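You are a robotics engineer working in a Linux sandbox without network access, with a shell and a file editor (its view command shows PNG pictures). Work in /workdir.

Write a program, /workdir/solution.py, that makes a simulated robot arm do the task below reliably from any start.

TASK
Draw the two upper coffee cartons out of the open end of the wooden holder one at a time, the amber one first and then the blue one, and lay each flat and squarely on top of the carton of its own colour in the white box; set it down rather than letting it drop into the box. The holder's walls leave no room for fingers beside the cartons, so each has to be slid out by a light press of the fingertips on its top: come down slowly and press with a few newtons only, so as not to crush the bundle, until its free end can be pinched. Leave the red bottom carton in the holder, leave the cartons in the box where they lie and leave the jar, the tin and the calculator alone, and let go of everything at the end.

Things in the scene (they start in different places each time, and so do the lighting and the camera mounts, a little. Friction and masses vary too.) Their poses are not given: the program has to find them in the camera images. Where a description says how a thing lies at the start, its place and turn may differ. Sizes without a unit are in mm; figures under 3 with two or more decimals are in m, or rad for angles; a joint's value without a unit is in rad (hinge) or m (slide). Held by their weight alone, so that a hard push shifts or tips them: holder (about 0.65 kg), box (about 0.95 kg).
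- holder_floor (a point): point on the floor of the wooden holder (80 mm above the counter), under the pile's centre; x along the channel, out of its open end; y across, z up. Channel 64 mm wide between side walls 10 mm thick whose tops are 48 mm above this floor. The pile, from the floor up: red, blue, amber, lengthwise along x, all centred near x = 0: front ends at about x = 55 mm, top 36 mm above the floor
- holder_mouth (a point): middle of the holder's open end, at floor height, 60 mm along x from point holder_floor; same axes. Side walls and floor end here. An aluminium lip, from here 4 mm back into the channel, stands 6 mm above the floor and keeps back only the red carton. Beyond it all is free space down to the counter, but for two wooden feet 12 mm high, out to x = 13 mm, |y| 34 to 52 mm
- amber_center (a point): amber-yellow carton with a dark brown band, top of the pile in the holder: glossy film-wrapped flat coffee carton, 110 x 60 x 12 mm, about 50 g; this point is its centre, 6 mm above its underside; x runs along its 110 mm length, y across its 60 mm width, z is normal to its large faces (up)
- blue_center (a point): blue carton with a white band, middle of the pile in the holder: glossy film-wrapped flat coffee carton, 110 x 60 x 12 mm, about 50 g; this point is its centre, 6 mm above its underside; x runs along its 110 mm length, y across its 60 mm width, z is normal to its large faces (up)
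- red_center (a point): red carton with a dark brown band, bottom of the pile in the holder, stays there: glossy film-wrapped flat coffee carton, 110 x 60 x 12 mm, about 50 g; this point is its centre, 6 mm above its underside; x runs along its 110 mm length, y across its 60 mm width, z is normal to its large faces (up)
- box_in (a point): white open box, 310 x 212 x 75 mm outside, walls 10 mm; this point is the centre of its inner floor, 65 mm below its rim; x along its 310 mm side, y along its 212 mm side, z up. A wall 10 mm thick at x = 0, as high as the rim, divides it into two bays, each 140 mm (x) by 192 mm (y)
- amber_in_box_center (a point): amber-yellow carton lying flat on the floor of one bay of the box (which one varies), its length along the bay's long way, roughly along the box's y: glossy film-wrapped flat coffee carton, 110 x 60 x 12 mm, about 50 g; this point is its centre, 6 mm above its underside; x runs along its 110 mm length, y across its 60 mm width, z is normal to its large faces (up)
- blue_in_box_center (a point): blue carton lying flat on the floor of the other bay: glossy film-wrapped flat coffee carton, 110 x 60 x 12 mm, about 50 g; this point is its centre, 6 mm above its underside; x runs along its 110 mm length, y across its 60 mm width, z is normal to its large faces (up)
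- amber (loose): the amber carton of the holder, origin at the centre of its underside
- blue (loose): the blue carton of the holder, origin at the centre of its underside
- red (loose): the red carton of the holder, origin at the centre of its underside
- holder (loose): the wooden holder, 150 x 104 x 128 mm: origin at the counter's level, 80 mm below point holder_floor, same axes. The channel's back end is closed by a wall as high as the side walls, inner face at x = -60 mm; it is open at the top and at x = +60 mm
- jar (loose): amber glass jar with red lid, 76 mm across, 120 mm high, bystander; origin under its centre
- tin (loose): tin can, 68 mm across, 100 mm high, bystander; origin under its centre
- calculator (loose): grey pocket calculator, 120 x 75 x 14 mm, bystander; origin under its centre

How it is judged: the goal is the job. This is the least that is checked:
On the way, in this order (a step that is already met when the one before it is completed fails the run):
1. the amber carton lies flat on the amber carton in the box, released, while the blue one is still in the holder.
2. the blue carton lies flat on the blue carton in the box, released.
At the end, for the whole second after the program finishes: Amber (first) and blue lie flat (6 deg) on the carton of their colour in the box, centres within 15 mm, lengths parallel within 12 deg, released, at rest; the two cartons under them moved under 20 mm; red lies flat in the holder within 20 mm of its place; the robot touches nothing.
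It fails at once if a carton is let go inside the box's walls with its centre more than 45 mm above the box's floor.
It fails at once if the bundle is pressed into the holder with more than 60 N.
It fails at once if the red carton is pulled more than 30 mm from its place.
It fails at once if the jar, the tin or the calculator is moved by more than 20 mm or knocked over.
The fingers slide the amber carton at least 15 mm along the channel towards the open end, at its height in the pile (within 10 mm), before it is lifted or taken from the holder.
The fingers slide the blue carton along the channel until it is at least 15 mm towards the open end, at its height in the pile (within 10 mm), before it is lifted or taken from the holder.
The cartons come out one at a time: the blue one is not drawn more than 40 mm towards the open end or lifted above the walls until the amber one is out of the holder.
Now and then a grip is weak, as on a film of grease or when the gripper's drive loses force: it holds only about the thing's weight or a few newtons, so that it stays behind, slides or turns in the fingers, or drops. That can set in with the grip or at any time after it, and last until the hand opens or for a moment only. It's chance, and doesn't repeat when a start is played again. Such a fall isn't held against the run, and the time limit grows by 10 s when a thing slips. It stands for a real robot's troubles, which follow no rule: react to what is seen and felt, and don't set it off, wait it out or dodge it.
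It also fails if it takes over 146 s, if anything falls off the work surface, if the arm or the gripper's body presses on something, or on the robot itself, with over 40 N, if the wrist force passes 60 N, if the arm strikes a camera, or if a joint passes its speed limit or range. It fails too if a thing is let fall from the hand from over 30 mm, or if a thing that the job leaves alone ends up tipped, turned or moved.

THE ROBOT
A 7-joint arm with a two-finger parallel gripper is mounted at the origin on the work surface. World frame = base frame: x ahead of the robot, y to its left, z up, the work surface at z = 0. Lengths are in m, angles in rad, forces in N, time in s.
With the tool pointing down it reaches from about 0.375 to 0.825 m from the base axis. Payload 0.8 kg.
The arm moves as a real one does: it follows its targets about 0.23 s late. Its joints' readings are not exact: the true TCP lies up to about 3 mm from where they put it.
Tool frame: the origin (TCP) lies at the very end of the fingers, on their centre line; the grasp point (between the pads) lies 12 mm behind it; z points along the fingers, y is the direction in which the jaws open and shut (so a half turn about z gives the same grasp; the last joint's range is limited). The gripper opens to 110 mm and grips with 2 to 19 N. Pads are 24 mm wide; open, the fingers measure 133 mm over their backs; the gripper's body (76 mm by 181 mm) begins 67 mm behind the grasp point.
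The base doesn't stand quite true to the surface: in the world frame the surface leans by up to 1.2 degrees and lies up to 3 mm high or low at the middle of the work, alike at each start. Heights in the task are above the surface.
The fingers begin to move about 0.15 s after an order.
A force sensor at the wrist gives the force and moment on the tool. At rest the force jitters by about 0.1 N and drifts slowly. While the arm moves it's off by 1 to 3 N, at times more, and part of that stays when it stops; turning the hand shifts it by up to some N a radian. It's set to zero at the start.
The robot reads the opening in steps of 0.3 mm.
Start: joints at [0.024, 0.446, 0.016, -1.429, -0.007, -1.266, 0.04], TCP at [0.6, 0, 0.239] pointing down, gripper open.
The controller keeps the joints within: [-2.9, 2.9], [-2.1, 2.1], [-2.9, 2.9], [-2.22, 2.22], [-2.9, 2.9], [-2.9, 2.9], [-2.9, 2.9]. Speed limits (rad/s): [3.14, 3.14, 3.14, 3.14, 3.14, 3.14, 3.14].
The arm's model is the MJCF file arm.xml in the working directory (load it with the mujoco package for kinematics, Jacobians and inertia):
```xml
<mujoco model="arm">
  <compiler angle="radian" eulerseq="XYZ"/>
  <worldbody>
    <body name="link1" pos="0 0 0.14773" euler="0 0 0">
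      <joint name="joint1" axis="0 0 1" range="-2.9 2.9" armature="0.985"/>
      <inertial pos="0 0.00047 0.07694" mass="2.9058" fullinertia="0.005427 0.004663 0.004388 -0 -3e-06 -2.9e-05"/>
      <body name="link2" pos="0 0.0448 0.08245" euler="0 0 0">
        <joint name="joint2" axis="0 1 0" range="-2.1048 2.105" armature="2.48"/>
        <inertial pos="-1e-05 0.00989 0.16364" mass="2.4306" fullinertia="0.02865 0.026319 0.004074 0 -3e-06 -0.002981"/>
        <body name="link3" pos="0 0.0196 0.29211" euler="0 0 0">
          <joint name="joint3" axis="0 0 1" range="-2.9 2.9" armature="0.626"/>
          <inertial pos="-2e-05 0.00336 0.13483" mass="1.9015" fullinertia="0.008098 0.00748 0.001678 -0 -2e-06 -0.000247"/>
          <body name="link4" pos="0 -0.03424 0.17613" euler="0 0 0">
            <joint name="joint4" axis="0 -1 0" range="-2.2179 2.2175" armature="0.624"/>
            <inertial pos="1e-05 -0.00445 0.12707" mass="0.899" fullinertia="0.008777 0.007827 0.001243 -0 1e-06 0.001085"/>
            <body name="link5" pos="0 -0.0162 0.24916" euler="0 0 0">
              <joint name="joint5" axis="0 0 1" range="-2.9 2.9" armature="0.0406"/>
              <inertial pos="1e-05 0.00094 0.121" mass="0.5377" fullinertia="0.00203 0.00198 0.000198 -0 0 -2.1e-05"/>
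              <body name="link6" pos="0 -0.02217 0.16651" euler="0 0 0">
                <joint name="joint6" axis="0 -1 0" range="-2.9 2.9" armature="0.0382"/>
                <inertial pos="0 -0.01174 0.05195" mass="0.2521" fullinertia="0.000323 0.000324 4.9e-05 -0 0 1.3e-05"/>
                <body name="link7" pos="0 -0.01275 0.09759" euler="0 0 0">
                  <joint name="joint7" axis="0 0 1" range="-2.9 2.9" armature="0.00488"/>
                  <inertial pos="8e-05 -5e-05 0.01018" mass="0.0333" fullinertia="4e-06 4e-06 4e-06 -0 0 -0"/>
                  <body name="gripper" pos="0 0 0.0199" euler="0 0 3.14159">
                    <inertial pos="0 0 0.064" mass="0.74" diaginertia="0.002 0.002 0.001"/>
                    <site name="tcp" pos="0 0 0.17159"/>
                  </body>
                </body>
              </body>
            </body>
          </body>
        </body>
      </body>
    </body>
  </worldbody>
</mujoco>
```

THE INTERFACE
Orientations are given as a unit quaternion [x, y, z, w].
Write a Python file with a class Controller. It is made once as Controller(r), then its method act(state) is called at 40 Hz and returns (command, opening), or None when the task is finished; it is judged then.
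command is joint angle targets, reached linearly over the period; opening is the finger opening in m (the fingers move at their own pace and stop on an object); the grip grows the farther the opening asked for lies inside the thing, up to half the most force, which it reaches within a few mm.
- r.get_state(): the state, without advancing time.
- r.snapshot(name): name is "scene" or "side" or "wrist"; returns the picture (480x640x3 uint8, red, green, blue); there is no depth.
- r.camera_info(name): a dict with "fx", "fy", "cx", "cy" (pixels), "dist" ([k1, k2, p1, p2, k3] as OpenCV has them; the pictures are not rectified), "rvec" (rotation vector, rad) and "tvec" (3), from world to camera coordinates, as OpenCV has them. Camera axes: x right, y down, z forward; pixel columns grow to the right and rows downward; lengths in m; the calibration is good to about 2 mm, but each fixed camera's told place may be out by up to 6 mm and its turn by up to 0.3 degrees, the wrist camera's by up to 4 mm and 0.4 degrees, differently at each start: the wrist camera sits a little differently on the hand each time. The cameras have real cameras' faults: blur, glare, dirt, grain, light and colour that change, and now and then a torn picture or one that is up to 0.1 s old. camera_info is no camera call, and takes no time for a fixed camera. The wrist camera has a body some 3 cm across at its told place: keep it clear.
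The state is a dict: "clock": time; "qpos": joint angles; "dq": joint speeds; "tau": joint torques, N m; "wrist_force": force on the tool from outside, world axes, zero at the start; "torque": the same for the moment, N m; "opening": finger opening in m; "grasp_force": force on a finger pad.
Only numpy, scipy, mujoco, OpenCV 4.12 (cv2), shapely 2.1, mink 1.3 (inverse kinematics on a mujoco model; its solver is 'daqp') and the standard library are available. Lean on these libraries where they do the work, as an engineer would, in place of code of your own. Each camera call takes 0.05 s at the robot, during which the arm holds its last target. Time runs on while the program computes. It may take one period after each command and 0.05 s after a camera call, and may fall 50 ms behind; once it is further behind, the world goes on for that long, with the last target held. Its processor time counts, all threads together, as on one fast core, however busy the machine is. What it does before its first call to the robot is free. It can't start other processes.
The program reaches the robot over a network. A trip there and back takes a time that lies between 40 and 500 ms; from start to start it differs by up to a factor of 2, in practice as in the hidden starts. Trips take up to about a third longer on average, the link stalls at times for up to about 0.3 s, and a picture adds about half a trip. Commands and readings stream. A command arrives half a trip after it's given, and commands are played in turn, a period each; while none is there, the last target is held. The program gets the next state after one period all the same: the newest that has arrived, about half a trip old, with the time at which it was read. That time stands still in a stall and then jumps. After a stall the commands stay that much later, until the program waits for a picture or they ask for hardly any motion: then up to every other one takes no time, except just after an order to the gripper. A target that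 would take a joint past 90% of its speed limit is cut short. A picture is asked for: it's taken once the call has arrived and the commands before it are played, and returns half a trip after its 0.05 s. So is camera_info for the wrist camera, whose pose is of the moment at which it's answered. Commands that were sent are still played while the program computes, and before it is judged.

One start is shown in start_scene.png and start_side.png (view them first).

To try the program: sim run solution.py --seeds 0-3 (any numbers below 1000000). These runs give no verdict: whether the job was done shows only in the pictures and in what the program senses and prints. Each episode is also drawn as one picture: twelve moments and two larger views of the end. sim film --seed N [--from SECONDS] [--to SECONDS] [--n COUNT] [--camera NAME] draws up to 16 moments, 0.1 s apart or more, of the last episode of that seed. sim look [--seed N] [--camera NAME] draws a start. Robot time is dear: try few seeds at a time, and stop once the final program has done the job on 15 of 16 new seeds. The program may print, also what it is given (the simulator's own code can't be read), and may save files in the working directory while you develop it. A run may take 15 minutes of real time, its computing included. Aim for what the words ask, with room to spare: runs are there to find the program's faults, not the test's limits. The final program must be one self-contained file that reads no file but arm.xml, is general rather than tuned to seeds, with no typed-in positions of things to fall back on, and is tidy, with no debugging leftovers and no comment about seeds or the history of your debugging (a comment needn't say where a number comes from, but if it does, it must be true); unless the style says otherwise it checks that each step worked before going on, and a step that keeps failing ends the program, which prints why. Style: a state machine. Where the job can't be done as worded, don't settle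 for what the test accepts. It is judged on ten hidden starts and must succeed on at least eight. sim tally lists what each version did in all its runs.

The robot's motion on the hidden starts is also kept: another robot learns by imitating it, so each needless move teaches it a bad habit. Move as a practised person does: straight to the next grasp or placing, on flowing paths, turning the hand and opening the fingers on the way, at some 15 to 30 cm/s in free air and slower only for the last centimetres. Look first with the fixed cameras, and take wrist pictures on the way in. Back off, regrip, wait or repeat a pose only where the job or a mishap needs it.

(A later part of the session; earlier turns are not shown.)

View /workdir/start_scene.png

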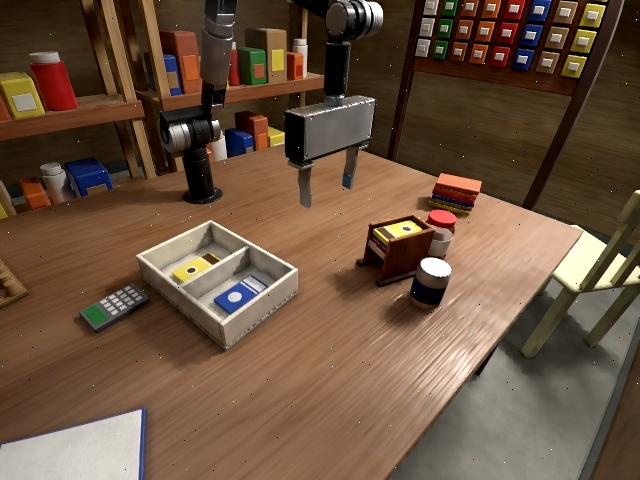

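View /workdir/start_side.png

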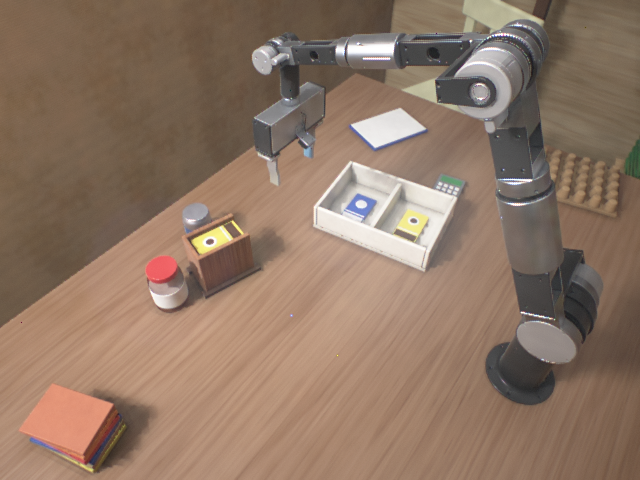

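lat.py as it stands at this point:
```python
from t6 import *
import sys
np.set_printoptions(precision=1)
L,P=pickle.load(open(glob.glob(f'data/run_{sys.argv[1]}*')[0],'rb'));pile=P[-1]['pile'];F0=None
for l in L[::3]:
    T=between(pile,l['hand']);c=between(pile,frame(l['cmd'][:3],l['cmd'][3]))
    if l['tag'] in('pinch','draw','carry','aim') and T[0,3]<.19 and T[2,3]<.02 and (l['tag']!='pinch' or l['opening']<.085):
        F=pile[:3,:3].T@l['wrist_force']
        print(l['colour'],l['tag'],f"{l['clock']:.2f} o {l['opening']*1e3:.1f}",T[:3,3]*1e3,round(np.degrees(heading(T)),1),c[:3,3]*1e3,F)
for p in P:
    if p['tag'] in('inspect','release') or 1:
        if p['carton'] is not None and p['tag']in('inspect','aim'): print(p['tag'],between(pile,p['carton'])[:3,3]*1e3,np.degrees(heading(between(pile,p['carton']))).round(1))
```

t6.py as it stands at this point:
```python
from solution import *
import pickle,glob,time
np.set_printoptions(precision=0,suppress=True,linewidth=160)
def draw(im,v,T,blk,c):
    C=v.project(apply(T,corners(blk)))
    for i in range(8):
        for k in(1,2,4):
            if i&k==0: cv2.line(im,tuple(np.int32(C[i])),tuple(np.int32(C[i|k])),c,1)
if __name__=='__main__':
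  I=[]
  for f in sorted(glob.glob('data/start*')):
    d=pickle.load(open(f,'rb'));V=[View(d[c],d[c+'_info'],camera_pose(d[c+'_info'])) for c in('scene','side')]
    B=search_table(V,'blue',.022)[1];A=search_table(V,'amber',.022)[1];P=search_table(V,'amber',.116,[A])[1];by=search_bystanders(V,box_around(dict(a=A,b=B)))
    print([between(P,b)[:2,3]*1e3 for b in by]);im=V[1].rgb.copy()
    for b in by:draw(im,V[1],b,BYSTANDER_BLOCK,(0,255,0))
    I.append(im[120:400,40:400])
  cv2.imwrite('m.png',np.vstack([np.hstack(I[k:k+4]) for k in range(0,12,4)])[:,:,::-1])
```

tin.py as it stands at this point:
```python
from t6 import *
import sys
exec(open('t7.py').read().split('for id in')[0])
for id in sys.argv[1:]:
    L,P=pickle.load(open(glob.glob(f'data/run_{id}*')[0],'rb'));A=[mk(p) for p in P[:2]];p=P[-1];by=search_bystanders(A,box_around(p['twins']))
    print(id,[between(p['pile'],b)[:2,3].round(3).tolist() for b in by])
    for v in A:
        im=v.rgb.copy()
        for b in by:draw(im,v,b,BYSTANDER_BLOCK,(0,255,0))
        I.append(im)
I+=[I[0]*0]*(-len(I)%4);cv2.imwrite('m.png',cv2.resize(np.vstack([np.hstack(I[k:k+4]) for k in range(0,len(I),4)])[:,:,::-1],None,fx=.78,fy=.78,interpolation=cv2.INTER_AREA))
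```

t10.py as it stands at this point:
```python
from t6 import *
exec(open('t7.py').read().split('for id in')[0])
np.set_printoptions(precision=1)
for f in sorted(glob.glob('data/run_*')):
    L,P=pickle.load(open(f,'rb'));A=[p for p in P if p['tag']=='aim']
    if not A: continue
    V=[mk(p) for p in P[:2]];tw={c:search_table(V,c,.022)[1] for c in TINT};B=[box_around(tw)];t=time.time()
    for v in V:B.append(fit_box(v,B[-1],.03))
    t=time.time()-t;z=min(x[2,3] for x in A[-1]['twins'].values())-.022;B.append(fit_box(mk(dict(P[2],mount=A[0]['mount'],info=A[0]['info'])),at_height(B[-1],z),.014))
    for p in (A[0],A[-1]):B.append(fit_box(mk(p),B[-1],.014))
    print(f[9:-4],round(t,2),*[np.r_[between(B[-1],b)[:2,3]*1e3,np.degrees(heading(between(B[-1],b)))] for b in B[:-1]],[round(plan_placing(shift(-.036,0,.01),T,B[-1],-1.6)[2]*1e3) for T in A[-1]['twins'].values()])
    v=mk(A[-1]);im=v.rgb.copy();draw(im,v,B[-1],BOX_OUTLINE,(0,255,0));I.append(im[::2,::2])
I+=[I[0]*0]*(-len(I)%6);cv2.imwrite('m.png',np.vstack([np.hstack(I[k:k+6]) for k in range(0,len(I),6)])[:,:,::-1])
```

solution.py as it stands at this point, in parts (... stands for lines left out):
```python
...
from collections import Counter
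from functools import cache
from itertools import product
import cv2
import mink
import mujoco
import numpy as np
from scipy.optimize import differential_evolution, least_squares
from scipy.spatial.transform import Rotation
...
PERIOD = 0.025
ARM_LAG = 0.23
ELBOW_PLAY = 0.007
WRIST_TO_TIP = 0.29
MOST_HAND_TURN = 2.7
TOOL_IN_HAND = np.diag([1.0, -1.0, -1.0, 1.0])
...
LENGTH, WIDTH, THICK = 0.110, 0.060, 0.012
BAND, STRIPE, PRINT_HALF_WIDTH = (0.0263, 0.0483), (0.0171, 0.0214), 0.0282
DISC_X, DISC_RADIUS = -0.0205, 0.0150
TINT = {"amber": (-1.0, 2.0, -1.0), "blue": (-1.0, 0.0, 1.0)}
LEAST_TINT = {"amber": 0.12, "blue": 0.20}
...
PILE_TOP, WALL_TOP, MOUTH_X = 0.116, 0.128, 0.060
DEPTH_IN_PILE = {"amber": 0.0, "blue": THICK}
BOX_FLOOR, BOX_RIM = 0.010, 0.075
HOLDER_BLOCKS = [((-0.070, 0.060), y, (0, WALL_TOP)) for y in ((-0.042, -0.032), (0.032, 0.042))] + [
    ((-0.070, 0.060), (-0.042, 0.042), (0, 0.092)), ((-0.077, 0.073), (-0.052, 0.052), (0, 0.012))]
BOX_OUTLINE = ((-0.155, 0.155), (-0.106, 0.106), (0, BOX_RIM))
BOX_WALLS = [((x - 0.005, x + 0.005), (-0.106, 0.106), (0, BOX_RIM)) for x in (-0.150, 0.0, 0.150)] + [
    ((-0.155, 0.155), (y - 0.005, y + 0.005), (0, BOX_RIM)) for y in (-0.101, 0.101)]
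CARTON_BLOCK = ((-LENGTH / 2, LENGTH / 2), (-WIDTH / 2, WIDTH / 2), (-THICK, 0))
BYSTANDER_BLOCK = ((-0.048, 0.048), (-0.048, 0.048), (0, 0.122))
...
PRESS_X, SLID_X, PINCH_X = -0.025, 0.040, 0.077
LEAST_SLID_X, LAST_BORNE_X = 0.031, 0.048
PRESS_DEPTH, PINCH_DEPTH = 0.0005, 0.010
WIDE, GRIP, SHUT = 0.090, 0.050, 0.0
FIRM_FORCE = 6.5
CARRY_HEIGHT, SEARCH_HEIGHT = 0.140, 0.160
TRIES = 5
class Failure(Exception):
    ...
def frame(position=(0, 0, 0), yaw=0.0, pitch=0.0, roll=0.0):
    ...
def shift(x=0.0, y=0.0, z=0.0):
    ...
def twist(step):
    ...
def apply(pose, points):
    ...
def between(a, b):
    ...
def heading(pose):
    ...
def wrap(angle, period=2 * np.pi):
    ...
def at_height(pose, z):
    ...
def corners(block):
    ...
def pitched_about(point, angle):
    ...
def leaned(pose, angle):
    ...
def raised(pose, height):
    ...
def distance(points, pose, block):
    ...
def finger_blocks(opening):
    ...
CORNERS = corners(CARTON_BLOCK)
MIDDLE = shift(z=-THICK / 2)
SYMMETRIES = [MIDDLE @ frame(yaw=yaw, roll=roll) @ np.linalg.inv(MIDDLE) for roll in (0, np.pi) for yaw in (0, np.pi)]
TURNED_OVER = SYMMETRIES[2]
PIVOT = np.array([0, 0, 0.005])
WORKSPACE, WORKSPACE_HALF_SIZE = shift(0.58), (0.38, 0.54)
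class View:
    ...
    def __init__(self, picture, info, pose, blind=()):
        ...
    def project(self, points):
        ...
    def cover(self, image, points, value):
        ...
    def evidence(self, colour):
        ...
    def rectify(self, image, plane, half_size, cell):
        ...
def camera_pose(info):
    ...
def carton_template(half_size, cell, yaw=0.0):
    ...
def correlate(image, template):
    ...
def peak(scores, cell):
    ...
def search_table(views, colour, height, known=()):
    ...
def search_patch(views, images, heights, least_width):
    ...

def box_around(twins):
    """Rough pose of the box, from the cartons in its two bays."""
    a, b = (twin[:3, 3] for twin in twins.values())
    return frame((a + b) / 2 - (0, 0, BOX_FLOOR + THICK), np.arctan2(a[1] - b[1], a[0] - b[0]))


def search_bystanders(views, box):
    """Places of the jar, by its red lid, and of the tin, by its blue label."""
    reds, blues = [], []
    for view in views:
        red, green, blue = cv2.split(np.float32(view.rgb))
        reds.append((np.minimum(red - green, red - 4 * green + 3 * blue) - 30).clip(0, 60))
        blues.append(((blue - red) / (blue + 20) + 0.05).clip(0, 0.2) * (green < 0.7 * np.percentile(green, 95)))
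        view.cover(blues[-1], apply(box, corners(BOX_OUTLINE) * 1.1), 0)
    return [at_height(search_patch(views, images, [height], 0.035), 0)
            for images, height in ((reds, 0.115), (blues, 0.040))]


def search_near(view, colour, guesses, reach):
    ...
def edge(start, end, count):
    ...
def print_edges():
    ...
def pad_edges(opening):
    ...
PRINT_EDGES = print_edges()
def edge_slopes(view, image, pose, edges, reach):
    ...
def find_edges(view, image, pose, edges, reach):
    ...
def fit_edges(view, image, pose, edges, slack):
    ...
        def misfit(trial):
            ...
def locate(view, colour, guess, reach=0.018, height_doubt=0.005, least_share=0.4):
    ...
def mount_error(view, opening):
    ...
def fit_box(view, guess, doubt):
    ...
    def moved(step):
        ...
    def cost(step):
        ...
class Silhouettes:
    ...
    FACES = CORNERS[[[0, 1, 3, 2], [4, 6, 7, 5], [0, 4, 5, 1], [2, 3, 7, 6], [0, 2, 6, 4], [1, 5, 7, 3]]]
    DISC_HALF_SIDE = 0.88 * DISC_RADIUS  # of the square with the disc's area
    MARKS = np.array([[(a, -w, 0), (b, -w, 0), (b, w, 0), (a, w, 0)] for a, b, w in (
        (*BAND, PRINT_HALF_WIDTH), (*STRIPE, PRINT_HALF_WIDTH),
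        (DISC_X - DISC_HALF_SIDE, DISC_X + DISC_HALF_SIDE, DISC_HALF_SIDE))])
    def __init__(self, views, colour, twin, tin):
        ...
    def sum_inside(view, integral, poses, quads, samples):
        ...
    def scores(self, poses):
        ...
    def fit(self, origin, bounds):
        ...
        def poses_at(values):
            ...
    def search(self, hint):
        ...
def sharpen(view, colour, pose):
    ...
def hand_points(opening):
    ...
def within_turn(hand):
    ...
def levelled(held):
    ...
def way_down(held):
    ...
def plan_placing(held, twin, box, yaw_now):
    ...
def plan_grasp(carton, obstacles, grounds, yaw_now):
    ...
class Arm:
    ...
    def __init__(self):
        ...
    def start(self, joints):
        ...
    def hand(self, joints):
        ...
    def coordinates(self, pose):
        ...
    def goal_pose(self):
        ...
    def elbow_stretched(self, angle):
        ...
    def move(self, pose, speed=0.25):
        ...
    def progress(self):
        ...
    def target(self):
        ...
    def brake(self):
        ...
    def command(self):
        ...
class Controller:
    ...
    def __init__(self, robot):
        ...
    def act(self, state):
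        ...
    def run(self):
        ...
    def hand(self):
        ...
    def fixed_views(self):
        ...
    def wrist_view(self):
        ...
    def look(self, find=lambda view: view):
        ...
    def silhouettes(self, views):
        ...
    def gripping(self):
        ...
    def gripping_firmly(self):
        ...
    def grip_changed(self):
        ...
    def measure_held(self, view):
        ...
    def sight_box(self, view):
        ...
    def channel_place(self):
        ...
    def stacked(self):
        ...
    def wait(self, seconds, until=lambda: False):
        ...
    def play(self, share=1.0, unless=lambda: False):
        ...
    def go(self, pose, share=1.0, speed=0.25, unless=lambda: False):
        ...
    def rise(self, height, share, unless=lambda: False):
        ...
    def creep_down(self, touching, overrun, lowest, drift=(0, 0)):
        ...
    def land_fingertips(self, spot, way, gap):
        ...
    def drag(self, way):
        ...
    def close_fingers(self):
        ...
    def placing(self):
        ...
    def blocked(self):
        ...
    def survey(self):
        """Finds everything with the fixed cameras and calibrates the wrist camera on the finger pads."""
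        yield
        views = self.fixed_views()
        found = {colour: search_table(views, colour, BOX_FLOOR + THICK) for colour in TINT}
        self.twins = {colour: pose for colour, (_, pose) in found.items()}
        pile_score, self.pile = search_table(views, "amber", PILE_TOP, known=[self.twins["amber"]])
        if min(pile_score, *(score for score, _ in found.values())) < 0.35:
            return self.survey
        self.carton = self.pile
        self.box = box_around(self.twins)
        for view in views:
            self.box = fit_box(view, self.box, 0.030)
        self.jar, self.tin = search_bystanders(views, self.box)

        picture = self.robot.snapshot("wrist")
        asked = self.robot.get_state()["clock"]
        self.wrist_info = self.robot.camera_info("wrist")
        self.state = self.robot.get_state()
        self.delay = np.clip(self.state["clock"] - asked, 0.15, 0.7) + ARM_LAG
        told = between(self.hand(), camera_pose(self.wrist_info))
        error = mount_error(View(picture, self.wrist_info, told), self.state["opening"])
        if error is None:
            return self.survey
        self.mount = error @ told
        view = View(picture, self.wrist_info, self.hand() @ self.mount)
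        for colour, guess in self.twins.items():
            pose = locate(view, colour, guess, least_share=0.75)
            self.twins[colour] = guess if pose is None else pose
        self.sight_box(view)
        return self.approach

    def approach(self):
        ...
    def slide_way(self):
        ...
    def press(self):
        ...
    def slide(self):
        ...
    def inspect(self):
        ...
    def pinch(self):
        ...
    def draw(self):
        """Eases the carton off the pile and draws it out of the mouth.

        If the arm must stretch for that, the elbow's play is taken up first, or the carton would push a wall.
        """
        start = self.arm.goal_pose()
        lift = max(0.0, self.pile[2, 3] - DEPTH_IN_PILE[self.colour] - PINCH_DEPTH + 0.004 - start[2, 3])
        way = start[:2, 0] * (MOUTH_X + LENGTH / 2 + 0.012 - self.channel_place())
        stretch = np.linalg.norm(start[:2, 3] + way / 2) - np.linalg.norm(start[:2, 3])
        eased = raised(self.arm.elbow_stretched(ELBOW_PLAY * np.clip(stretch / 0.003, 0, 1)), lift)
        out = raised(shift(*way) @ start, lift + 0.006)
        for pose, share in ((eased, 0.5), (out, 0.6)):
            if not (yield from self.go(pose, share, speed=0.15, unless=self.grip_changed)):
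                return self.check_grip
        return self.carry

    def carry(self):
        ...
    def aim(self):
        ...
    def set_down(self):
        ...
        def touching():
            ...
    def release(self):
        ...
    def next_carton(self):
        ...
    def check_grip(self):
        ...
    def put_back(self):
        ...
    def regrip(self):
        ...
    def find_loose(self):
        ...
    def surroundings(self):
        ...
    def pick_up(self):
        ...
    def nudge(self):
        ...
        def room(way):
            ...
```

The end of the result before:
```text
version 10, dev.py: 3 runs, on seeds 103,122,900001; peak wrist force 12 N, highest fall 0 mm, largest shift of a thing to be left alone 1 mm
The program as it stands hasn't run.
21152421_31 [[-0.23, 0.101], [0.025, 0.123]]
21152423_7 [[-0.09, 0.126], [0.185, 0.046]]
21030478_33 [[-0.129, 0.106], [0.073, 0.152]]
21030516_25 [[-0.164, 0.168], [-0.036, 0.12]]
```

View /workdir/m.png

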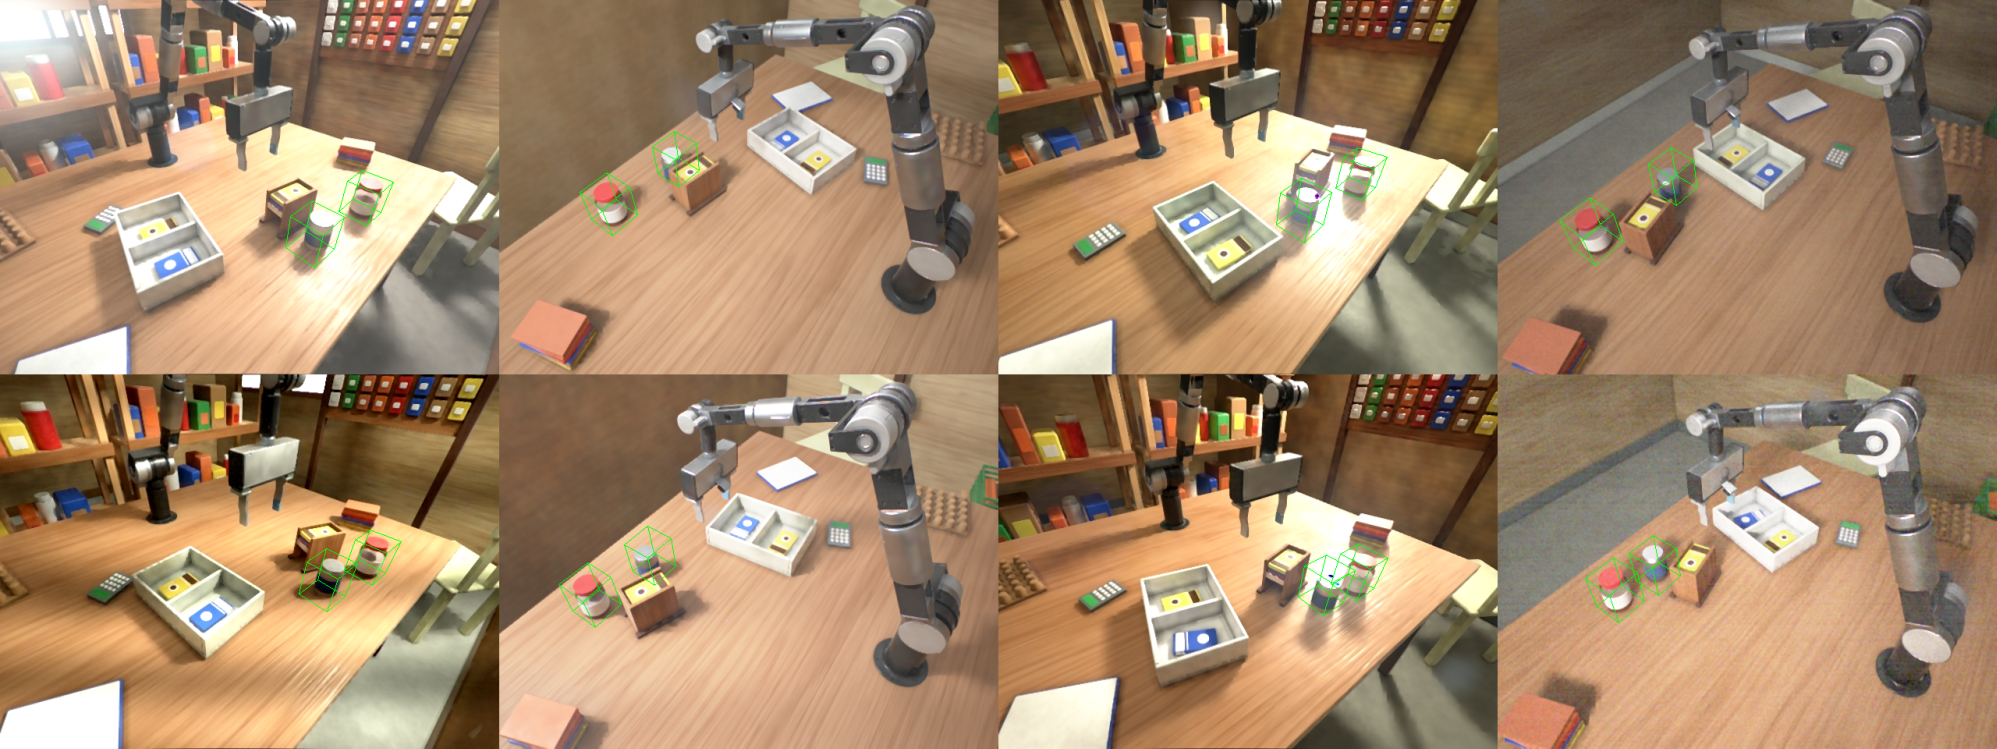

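```bash
cd /workdir && python lat.py 21152423_7 | grep blue | tail -22; ls data | grep -c start_; cat t7.py | head -20; ls *.py; grep -l start_ *.py
```

```text
blue draw 39.33 o 59.9 [ 76.7  -1.  -21.7] 0.1 [ 77.9  -1.1 -18.2] [ 0.9 -2.2  0.9]
blue draw 39.38 o 59.9 [ 76.7  -1.  -21.7] 0.1 [ 81.3  -1.1 -17.7] [ 0.9 -2.1  0.9]
blue draw 39.47 o 59.9 [ 76.7  -1.  -21.7] 0.1 [ 87.8  -1.1 -17.2] [ 0.9 -2.1  0.8]
blue draw 39.54 o 59.9 [ 76.7  -0.9 -21.7] 0.1 [ 97.4  -1.1 -16.6] [ 1.  -2.1  0.9]
blue draw 39.62 o 59.9 [ 76.7  -0.9 -21.7] 0.1 [109.2  -1.1 -15.8] [ 1.  -2.5  2.1]
blue draw 39.69 o 59.9 [ 76.7  -0.9 -21.7] 0.1 [122.2  -1.  -14.9] [ 0.9 -2.5  2.2]
blue draw 39.77 o 59.9 [ 76.7  -0.9 -21.7] 0.1 [134.9  -1.  -14. ] [ 1.1 -2.5  2.1]
blue carry 39.83 o 59.9 [ 76.7  -0.9 -21.8] 0.1 [146.2  -1.  -12.9] [ 1.2 -2.2  3.5]
blue carry 39.92 o 59.9 [ 76.7  -0.9 -21.8] 0.1 [154.9  -1.   -8.7] [ 1.1 -2.2  4.8]
blue carry 39.98 o 59.9 [ 76.7  -1.  -21.8] 0.1 [160.4  -1.   -0.2] [ 0.9 -1.2  2.7]
blue carry 40.07 o 59.9 [ 77.   -1.8 -21.7] 0.3 [163.5  -1.6  10.3] [ 0.3 -2.1  0.7]
blue carry 40.14 o 59.9 [ 80.2  -2.3 -21.3] 0.4 [166.3  -4.2  19.6] [-0.2 -0.7 -0.7]
blue carry 40.22 o 59.9 [ 86.9  -2.2 -20. ] 0.4 [171.1  -9.4  24.9] [ 0.9 -1.  -0.8]
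blue carry 40.29 o 59.9 [ 96.6  -2.  -18.5] 0.4 [178.9 -17.9  26. ] [ 0.8 -2.3 -0.3]
blue carry 40.37 o 59.9 [108.3  -1.5 -17. ] 0.3 [189.5 -29.5  26. ] [ 1.  -2.2  0.2]
blue carry 40.45 o 59.9 [121.8  -1.4 -15.6] 0.2 [202.8 -44.   26. ] [ 0.2 -3.   0.1]
blue carry 40.52 o 59.9 [132.4  -1.3 -14.4] 0.1 [218.3 -60.8  26. ] [ 0.1 -2.7 -0.4]
blue carry 40.59 o 59.9 [143.3  -1.8 -12.2] 0.1 [235.3 -79.3  26. ] [ 0.9 -2.6 -0.3]
blue carry 40.67 o 59.9 [152.3  -3.6  -8.3] -0.1 [252.9 -98.5  26. ] [ 1.1 -0.7 -0.4]
blue carry 40.74 o 59.9 [158.4  -4.8  -1.2] -0.1 [ 270.4 -117.6   26. ] [ 0.5 -1.3  0.1]
blue carry 40.81 o 59.9 [162.4  -5.    7. ] -0.1 [ 287.  -135.6   26. ] [ 1.1 -1.2  0.1]
blue carry 40.89 o 59.9 [167.3  -5.9  17. ] -0.3 [ 301.9 -151.8   26. ] [ 0.5 -2.   0. ]
12
from t6 import *
I=[]
def mk(p):
    if p['name']!='wrist': return View(p['im'],p['info'],camera_pose(p['info']))
    return View(p['im'],p['info'],p['hand']@p['mount'],[apply(p['hand'],corners(b)) for b in finger_blocks(p['st']['opening'])])
for id in('17417925','17417923','17221802','17221919'):
    L,P=pickle.load(open(glob.glob(f'data/run_{id}*')[0],'rb'));V0=[mk(p) for p in P[:2]];by=search_bystanders(V0,P[-1]['twins']['blue'])
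    for i,p in enumerate(P):
        if p['name']!='wrist':continue
        c=p['colour'];t=time.time()
        if p['tag']=='dropped' or (p['tag']=='diagnose' and id=='17221802'):
            V=[mk(q) for q in P[i:i+3]];F=Silhouettes(V,c,p['twins'][c],by);pl=search_patch(V,[x.clip(0) for x in F.unexplained],(.015,.05,.08,.11));print([round(F.fit(shift(*pl[:2,3]),[(-0.05, 0.05), (-0.05, 0.05), (0.003, PILE_TOP + 0.01), (-1.8, 1.8), (-1.6, 1.6), (-1.6, 1.6)],k)[0]) for k in range(6)]);t=time.time();s,T=F.search(pl,3);T2=sharpen(V[0],c,T)
            a,b=(tw[:3,3] for tw in p['twins'].values());box=frame((a+b)/2-(0,0,.022),np.arctan2(*(a-b)[1::-1]));b2=fit_box(V[0],box)
            print(id,c,round(s),pl[:3,3]*1e3,*[np.r_[X[:3,3]*1e3,Rotation.from_matrix(X[:3,:3]).as_euler('ZYX',degrees=True)] for X in(T,T2)],round(time.time()-t,2));im=V[0].rgb.copy();draw(im,V[0],T2,CARTON_BLOCK,(255,0,0));draw(im,V[0],b2,BOX_OUTLINE,(0,255,0));I.append(im)
        elif (p['tag']=='hang' and (P[i+1]['name']!='wrist' or P[i+2]['name']!='wrist' and id=='17417923') and p['st']['opening']>.056) or p['tag']=='diagnose':
            v=mk(p);s,T=Silhouettes([v],c,p['twins'][c],by).fit(p['hand'],[(-0.06, 0.06), (0, 0), (-0.06, 0.03), (0, 0), (-1.7, 1.7), (0, 0)]);X=between(p['hand'],T)
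            sh,T2=fit_edges(v,v.tint[c],T,PRINT_EDGES,np.array([0.003, 0.0005, 0.002, 0.002, 0.06, 0.002]))
            print(id,c,'held',round(s),sh,*[np.r_[X[:3,3]*1e3,Rotation.from_matrix(X[:3,:3]).as_euler('ZYX',degrees=True)] for X in(X,between(p['hand'],T2))],round(time.time()-t,2));im=v.rgb.copy();draw(im,v,T,CARTON_BLOCK,(255,0,0));I.append(im)
I+=[I[0]*0]*(-len(I)%3);cv2.imwrite('m2.png',np.vstack([np.hstack(I[k:k+3]) for k in range(0,len(I),3)])[:,:,::-1])
an.py
ba.py
dev.py
endv.py
exp1.py
fl.py
gl.py
inj1.py
inj2.py
inj3.py
jd.py
lat.py
mc.py
mkdev.py
pl.py
probe.py
replica.py
sh.py
sh2.py
sol_v8.py
sol_v9.py
solution.py
t1.py
t10.py
t2.py
t3.py
t4.py
t5.py
t6.py
t7.py
t8.py
t9.py
tin.py
v.py
v1.py
v2.py
v3.py
vis.py
probe.py
```

```bash
cd /workdir && cat > tin2.py <<'E'
from t6 import *
exec(open('t7.py').read().split('for id in')[0])
seen=set();R=[]
for f in sorted(glob.glob('data/run_*')):
    try:
        L,P=pickle.load(open(f,'rb'));A=[mk(p) for p in P[:2]];p=P[-1];by=search_bystanders(A,box_around(p['twins']))
    except Exception as e: continue
    k=tuple((p['pile'][:2,3]*100).round())
    if k in seen: continue
    seen.add(k);print(f[9:-4],(p['pile'][:3,3]*1e3).round(),round(np.degrees(heading(p['pile']))),'jar',(between(p['pile'],by[0])[:2,3]*1e3).round(),'tin',(between(p['pile'],by[1])[:2,3]*1e3).round(),'box',(between(p['pile'],box_around(p['twins']))[:2,3]*1e3).round())
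E
python tin2.py; ls pics | head -80 | tr '\n' ' '; cat t10.py | head -20
```

```text
16913410_11 [415. 273. 116.] -81 jar [ 28. 340.] tin [217. 314.] box [523.  47.]
16913447_9 [552. 301. 115.] -85 jar [-14. 185.] tin [247. 249.] box [433.  34.]
16913477_92 [493. 221. 116.] -125 jar [-186.  134.] tin [-66. 249.] box [323. 238.]
16913491_58 [531. 126. 117.] -134 jar [-264.   15.] tin [-172.  193.] box [224. 269.]
17221287_9 [584. 151. 116.] -89 jar [-142.  197.] tin [ 62. 155.] box [ 408. -102.]
17221802_55 [461. 246. 116.] -98 jar [-82. 276.] tin [ 75. 277.] box [414.  79.]
17221841_29 [604. 137. 116.] -102 jar [-207.   49.] tin [-14. 152.] box [226.  48.]
17221919_94 [519. 189. 116.] -88 jar [-124.  201.] tin [112. 238.] box [344.  19.]
17417923_38 [504. 254. 115.] -127 jar [-191.  102.] tin [-16. 302.] box [364. 302.]
17417925_8 [608. 156. 116.] -103 jar [-172.   80.] tin [ 19. 228.] box [394. -75.]
18946222_13 [575. 108. 116.] -80 jar [-167.  157.] tin [ 51. 184.] box [ 303. -111.]
18946222_57 [634. 190. 115.] -130 jar [-193.   36.] tin [  8. 185.] box [355. 188.]
18946223_14 [649. 157. 115.] -110 jar [-141.  -17.] tin [53. 20.] box [277. -60.]
18946226_63 [564. 184. 116.] -100 jar [-155.  188.] tin [ 24. 239.] box [318.  96.]
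19319183_18 [630. 275. 114.] -98 jar [-96. 113.] tin [146. 151.] box [557. -59.]
19319186_16 [468.  97. 117.] -102 jar [-225.  224.] tin [-27. 323.] box [331.  90.]
19883534_25 [561. 103. 116.] -122 jar [-289.    6.] tin [-123.  146.] box [250. 154.]
19883534_73 [528. 120. 117.] -105 jar [-241.  179.] tin [-28. 217.] box [228.  28.]
19883608_0 [601. 127. 116.] -87 jar [-167.  132.] tin [ 55. 162.] box [415. -91.]
21030478_33 [640. 248. 114.] -111 jar [-129.  106.] tin [ 73. 152.] box [440.  66.]
21030483_57 [647. 232. 114.] -73 jar [-30. 122.] tin [205. 104.] box [ 460. -279.]
21030516_25 [621.  89. 116.] -78 jar [-164.  168.] tin [-36. 120.] box [ 305. -109.]
21152421_31 [653.  89. 116.] -99 jar [-230.  101.] tin [ 25. 123.] box [367. -99.]
21152423_7 [662. 254. 114.] -80 jar [-90. 126.] tin [185.  46.] box [ 373. -123.]
film_14_4.png film_14_5.png film_18_0.png film_18_1.png film_18_2.png film_18_3.png film_22_6.png film_22_7.png film_22_8.png film_22_9.png film_24_10.png film_24_11.png film_28_20.png film_28_21.png film_28_22.png film_28_23.png film_30_20.png film_30_21.png film_32_24.png film_32_25.png film_36_108.png film_36_111.png film_36_114.png film_36_20.png film_40_103.png film_40_106.png film_40_108.png film_40_121.png film_43_103.png film_43_122.png film_43_900001.png look_1.png look_2.png look_3.png look_4.png look_5.png look_6.png look_7.png from t6 import *
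exec(open('t7.py').read().split('for id in')[0])
np.set_printoptions(precision=1)
for f in sorted(glob.glob('data/run_*')):
    L,P=pickle.load(open(f,'rb'));A=[p for p in P if p['tag']=='aim']
    if not A: continue
    V=[mk(p) for p in P[:2]];tw={c:search_table(V,c,.022)[1] for c in TINT};B=[box_around(tw)];t=time.time()
    for v in V:B.append(fit_box(v,B[-1],.03))
    t=time.time()-t;z=min(x[2,3] for x in A[-1]['twins'].values())-.022;B.append(fit_box(mk(dict(P[2],mount=A[0]['mount'],info=A[0]['info'])),at_height(B[-1],z),.014))
    for p in (A[0],A[-1]):B.append(fit_box(mk(p),B[-1],.014))
    print(f[9:-4],round(t,2),*[np.r_[between(B[-1],b)[:2,3]*1e3,np.degrees(heading(between(B[-1],b)))] for b in B[:-1]],[round(plan_placing(shift(-.036,0,.01),T,B[-1],-1.6)[2]*1e3) for T in A[-1]['twins'].values()])
    v=mk(A[-1]);im=v.rgb.copy();draw(im,v,B[-1],BOX_OUTLINE,(0,255,0));I.append(im[::2,::2])
I+=[I[0]*0]*(-len(I)%6);cv2.imwrite('m.png',np.vstack([np.hstack(I[k:k+6]) for k in range(0,len(I),6)])[:,:,::-1])
```

```bash
cd /workdir && python - <<'E'
s=open('solution.py').read()
def r(a,b):
    global s
    assert s.count(a)==1,a
    s=s.replace(a,b)
r('''        """Eases the carton off the pile and draws it out of the mouth.
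''','''        """Eases the carton off the pile and draws it out of the mouth, rising to clear what stands beyond.
''')
r("out = raised(shift(*way) @ start, lift + 0.006)","out = raised(shift(*way) @ start, max(lift, self.pile[2, 3] - start[2, 3]))")
open('solution.py','w').write(s)
E
python tin.py 18946223_14 18946222_57
```

View /workdir/m.png

```text
18946223_14 [[-0.141, -0.017], [0.053, 0.02]]
18946222_57 [[-0.193, 0.036], [0.008, 0.185]]
```

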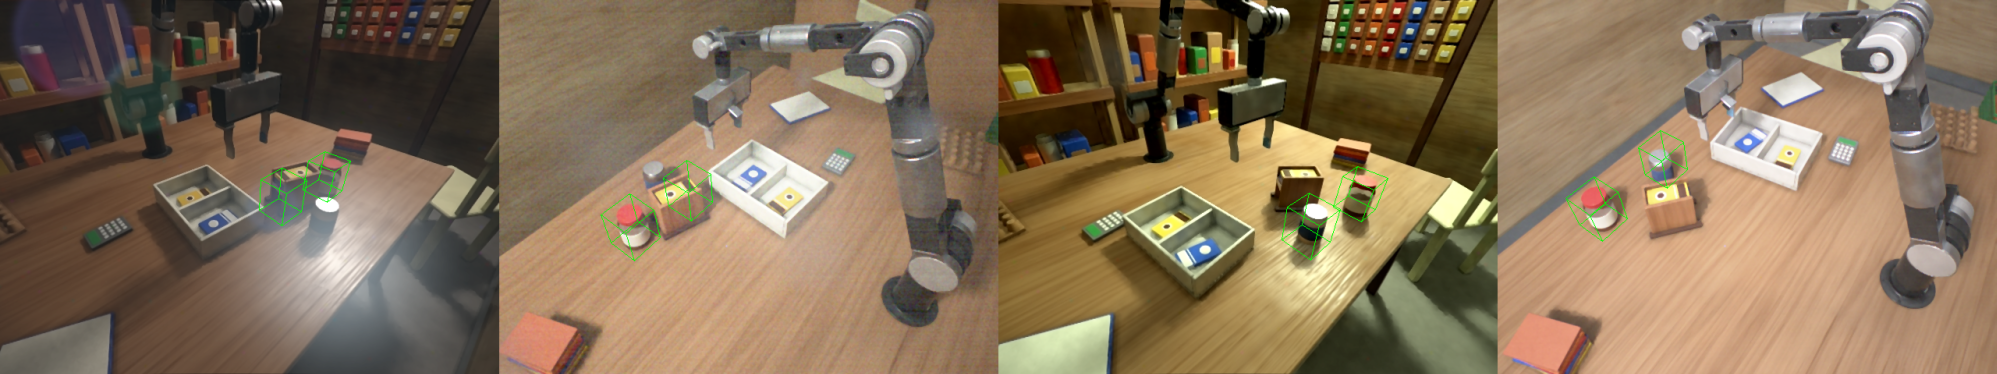

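```bash
cd /workdir && python - <<'E'
s=open('solution.py').read()
def r(a,b):
    global s
    assert s.count(a)==1,a
    s=s.replace(a,b)
r("def search_bystanders(views, box):","def search_bystanders(views, box, pile):")
r('''        view.cover(blues[-1], apply(box, corners(BOX_OUTLINE) * 1.1), 0)
''','''        view.cover(blues[-1], apply(box, corners(BOX_OUTLINE) * 1.1), 0)
        view.cover(blues[-1], apply(pile @ shift(z=-PILE_TOP), np.vstack([corners(b) for b in HOLDER_BLOCKS])), 0)
''')
r("search_bystanders(views, self.box)","search_bystanders(views, self.box, self.pile)")
open('solution.py','w').write(s)
E
sed -i "s/search_bystanders(A,box_around(p\['twins'\]))/search_bystanders(A,box_around(p['twins']),p['pile'])/" tin.py tin2.py endv.py; python tin2.py | cut -c1-90;  python tin.py 18946223_14 18946222_57
```

View /workdir/m.png

```text
16913410_11 [415. 273. 116.] -81 jar [ 28. 340.] tin [217. 314.] box [523.  47.]
16913447_9 [552. 301. 115.] -85 jar [-14. 185.] tin [247. 249.] box [433.  34.]
16913477_92 [493. 221. 116.] -125 jar [-186.  134.] tin [-66. 249.] box [323. 238.]
16913491_58 [531. 126. 117.] -134 jar [-264.   15.] tin [-172.  193.] box [224. 269.]
17221287_9 [584. 151. 116.] -89 jar [-142.  197.] tin [ 62. 155.] box [ 408. -102.]
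17221802_55 [461. 246. 116.] -98 jar [-82. 276.] tin [ 75. 277.] box [414.  79.]
17221841_29 [604. 137. 116.] -102 jar [-207.   49.] tin [-14. 152.] box [226.  48.]
17221919_94 [519. 189. 116.] -88 jar [-124.  201.] tin [112. 238.] box [344.  19.]
17417923_38 [504. 254. 115.] -127 jar [-191.  102.] tin [-16. 302.] box [364. 302.]
17417925_8 [608. 156. 116.] -103 jar [-172.   80.] tin [ 19. 228.] box [394. -75.]
18946222_13 [575. 108. 116.] -80 jar [-167.  157.] tin [ 51. 184.] box [ 303. -111.]
18946222_57 [634. 190. 115.] -130 jar [-193.   36.] tin [ 12. 188.] box [355. 188.]
18946223_14 [649. 157. 115.] -110 jar [-141.  -17.] tin [598. -36.] box [277. -60.]
18946226_63 [564. 184. 116.] -100 jar [-155.  188.] tin [ 24. 239.] box [318.  96.]
19319183_18 [630. 275. 114.] -98 jar [-96. 113.] tin [146. 151.] box [557. -59.]
19319186_16 [468.  97. 117.] -102 jar [-225.  224.] tin [-27. 323.] box [331.  90.]
19883534_25 [561. 103. 116.] -122 jar [-289.    6.] tin [-123.  146.] box [250. 154.]
19883534_73 [528. 120. 117.] -105 jar [-241.  179.] tin [-28. 217.] box [228.  28.]
19883608_0 [601. 127. 116.] -87 jar [-167.  132.] tin [ 55. 162.] box [415. -91.]
21030478_33 [640. 248. 114.] -111 jar [-129.  106.] tin [ 73. 152.] box [440.  66.]
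21030483_57 [647. 232. 114.] -73 jar [-30. 122.] tin [205. 104.] box [ 460. -279.]
21030516_25 [621.  89. 116.] -78 jar [-164.  168.] tin [-36. 120.] box [ 305. -109.]
21152421_31 [653.  89. 116.] -99 jar [-230.  101.] tin [ 25. 123.] box [367. -99.]
21152423_7 [662. 254. 114.] -80 jar [-90. 126.] tin [185.  46.] box [ 373. -123.]
18946223_14 [[-0.141, -0.017], [0.598, -0.036]]
18946222_57 [[-0.193, 0.036], [0.012, 0.188]]
```

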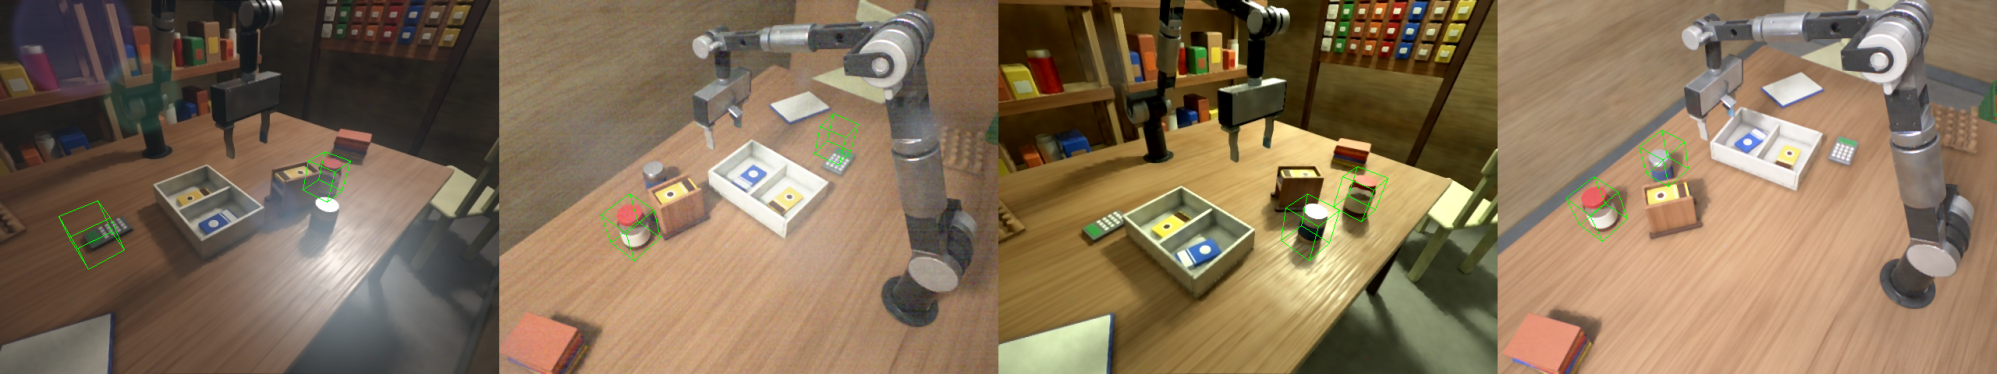

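```bash
cd /workdir && export OMP_NUM_THREADS=1 OPENBLAS_NUM_THREADS=1 MALLOC_TRIM_THRESHOLD_=2000000000 MALLOC_MMAP_THRESHOLD_=2000000000; python mc.py 33,63,71,58,21,3,48,44,2,9,72,73,74,75,76,77,78,79,80,81,82,83,84,85,86,87,88,89 2>&1 | cut -c1-250
```

```text
33 OK [(4.04, 99, 4.9, 0.6)] 48s 6N N P N carry aim set_down check_grip set_down(hand,21,0,up,48) find_loose(box,0,0,up,27) 
63 OK [(0.39, 99, 4.4, 1.44)] 48s 6N N P N check_grip put_back check_grip regrip inspect pinch draw P 
71 OK [(0.49, 99, 2.9, 1.25)] 47s 6N N P N check_grip put_back check_grip regrip inspect pinch draw P 
58 OK [(0.84, 99, 2.4, 1.5)] 46s 6N N carry check_grip draw carry aim set_down(hand,27,0,up,122) release N P 
21 OK [(0.75, 99, 2.9, 0.13)] 47s 6N N P N carry check_grip find_loose(holder,0,0,up,97) inspect pinch draw P 
3 OK [(0.09, 99, 1.8, 0.82)] 43s 6N N P N check_grip regrip inspect pinch draw P 
48 OK [(0.08, 0.54, 4.2, 0.28)] 42s 6N N check_grip draw P N P 
44 OK [(0.35, 99, 3.3, 0.63)] 47s 6N N check_grip regrip inspect pinch draw P N P 
2 OK [(0.07, 0.12, 3.7, 0.34)] 42s 6N N check_grip draw P N P 
9 ['blue-facedown'] [(0.81, 99, 2.4, 0.19)] 49s 6N N P N carry check_grip find_loose(table,0,0,DOWN,5) pick_up(table,0,0,DOWN,5) P 
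72 OK [(1.63, 99, 3.8, 0.3)] 54s 6N N carry check_grip find_loose(table,0,0,up,5) pick_up(table,0,0,up,5) P N P 
73 OK [(1.39, 99, 2.4, 1.39)] 62s 6N N P N carry check_grip carry aim set_down(hand,78,-5,DOWN,148) release find_loose(box,29,0,up,54) pick_up(box,29,0,up,54) P 
74 OK [(1.16, 99, 1.8, 0.28)] 49s 11N N carry check_grip find_loose(table,-58,0,up,49) pick_up(table,-58,0,up,49) carry aim set_down(hand,-29,0,up,145) release N P 
75 OK [(0.46, 99, 1.6, 0.9)] 50s 6N N P N check_grip put_back check_grip regrip inspect pinch draw P 
76 ['amber-facedown'] [(0.59, 99, 2.9, 0.2)] 50s 8N N check_grip find_loose(table,-27,0,DOWN,30) pick_up(table,-27,0,DOWN,30) carry aim set_down(hand,-27,0,DOWN,128) release N P 
77 ['blue-facedown'] [(0.84, 99, 3.1, 0.72)] 53s 6N N P N carry check_grip find_loose(table,0,0,DOWN,5) pick_up(table,0,0,DOWN,5) P 
78 OK [(2.52, 99, 1.6, 0.39)] 56s 6N N carry aim find_loose(table,0,0,up,5) pick_up(table,0,0,up,5) P N P 
79 ['blue-facedown'] [(2.15, 99, 2.5, 0.31)] 54s 6N N P N carry check_grip find_loose(table,0,0,DOWN,5) pick_up(table,0,0,DOWN,5) P 
80 OK [(0.23, 99, 4.2, 0.24)] 45s 6N N check_grip regrip inspect pinch draw P N P 
81 OK [(1.73, 99, 2.8, 1.53)] 42s 6N N P N carry check_grip carry aim set_down(hand,20,0,up,128) release 
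82 ['amber-facedown'] [(0.94, 99, 1.9, 0.96)] 52s 6N N carry check_grip find_loose(table,0,0,DOWN,5) pick_up(table,0,0,DOWN,5) P N P 
83 OK [(2.17, 99, 2.2, 0.27)] 50s 6N N P N carry aim find_loose(box,0,0,up,27) pick_up(box,0,0,up,27) P 
84 OK [(2.49, 99, 4.5, 0.42)] 48s 6N N carry aim find_loose(box,0,0,up,27) pick_up(box,0,0,up,27) P N P 
85 OK [(0.8, 99, 2.2, 0.36)] 49s 10N N P N carry check_grip find_loose(table,-53,0,up,47) pick_up(table,-53,0,up,47) carry aim set_down(hand,-24,0,up,136) release 
86 OK [(0.14, 99, 4.6, 0.29)] 48s 5N N check_grip regrip inspect pinch draw P N P 
87 OK [(1.11, 99, 3.2, 1.22)] 53s 7N N P N carry check_grip carry aim set_down(hand,86,0,DOWN,150) P 
88 OK [(2.14, 99, 2.2, 0.29)] 56s 11N N carry aim find_loose(table,56,0,up,49) pick_up(table,56,0,up,49) carry aim set_down(hand,27,0,up,144) release N P 
89 OK [(1.27, 99, 3.8, 1.49)] 44s 6N N P N carry check_grip carry aim set_down(hand,28,0,up,122) release
```

```bash
cd /workdir && sim run solution.py --seeds 5001-5004 | tee f1.txt
```

```text
seed 5001: ran (51.43 s, 0.9 s of it while the program computed)
  peaks (forces smoothed over 0.04 s; joint_speed as a share of its limit): {'wrist_N': 13.28, 'joint_speed': 0.72}
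  printed:
    Both cartons are stacked in the box.
seed 5002: ran (47.24 s, 0.91 s of it while the program computed)
  peaks (forces smoothed over 0.04 s; joint_speed as a share of its limit): {'wrist_N': 10.05, 'joint_speed': 0.82}
  printed:
    Both cartons are stacked in the box.
seed 5003: ran (42.77 s, 1.02 s of it while the program computed)
  peaks (forces smoothed over 0.04 s; joint_speed as a share of its limit): {'wrist_N': 11.64, 'joint_speed': 0.78}
  printed:
    Both cartons are stacked in the box.
seed 5004: ran (44.35 s, 0.81 s of it while the program computed)
  peaks (forces smoothed over 0.04 s; joint_speed as a share of its limit): {'wrist_N': 11.38, 'joint_speed': 0.79}
  printed:
    Both cartons are stacked in the box.
seed 5001 drawn, picture: /workdir/pics/film_47_5001.png
seed 5002 drawn, picture: /workdir/pics/film_47_5002.png
seed 5003 drawn, picture: /workdir/pics/film_47_5003.png
seed 5004 drawn, picture: /workdir/pics/film_47_5004.png
4 run
```

View /workdir/pics/film_47_5001.png

```bash
cd /workdir && python -c "
import cv2;print(cv2.imread('pics/film_47_5001.png').shape)"; sim tally | tail -2
```

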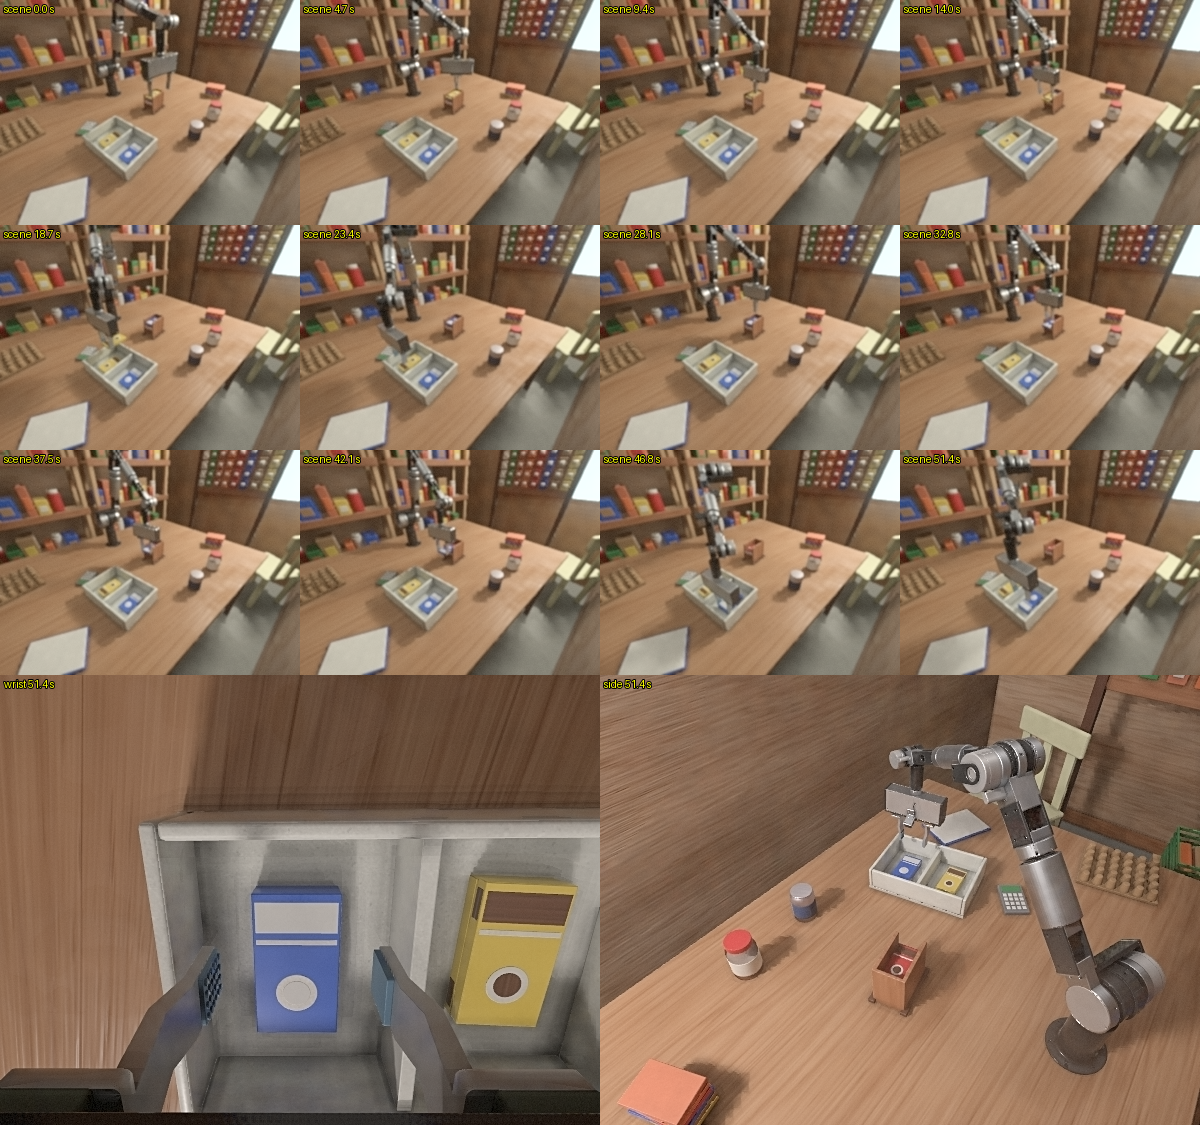

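```text
(1125, 1200, 3)
version 10, dev.py: 3 runs, on seeds 103,122,900001; peak wrist force 12 N, highest fall 0 mm, largest shift of a thing to be left alone 1 mm
version 11, solution.py as it stands: 4 runs, on seeds 5001-5004; peak wrist force 13 N, highest fall 0 mm, largest shift of a thing to be left alone 0 mm
```

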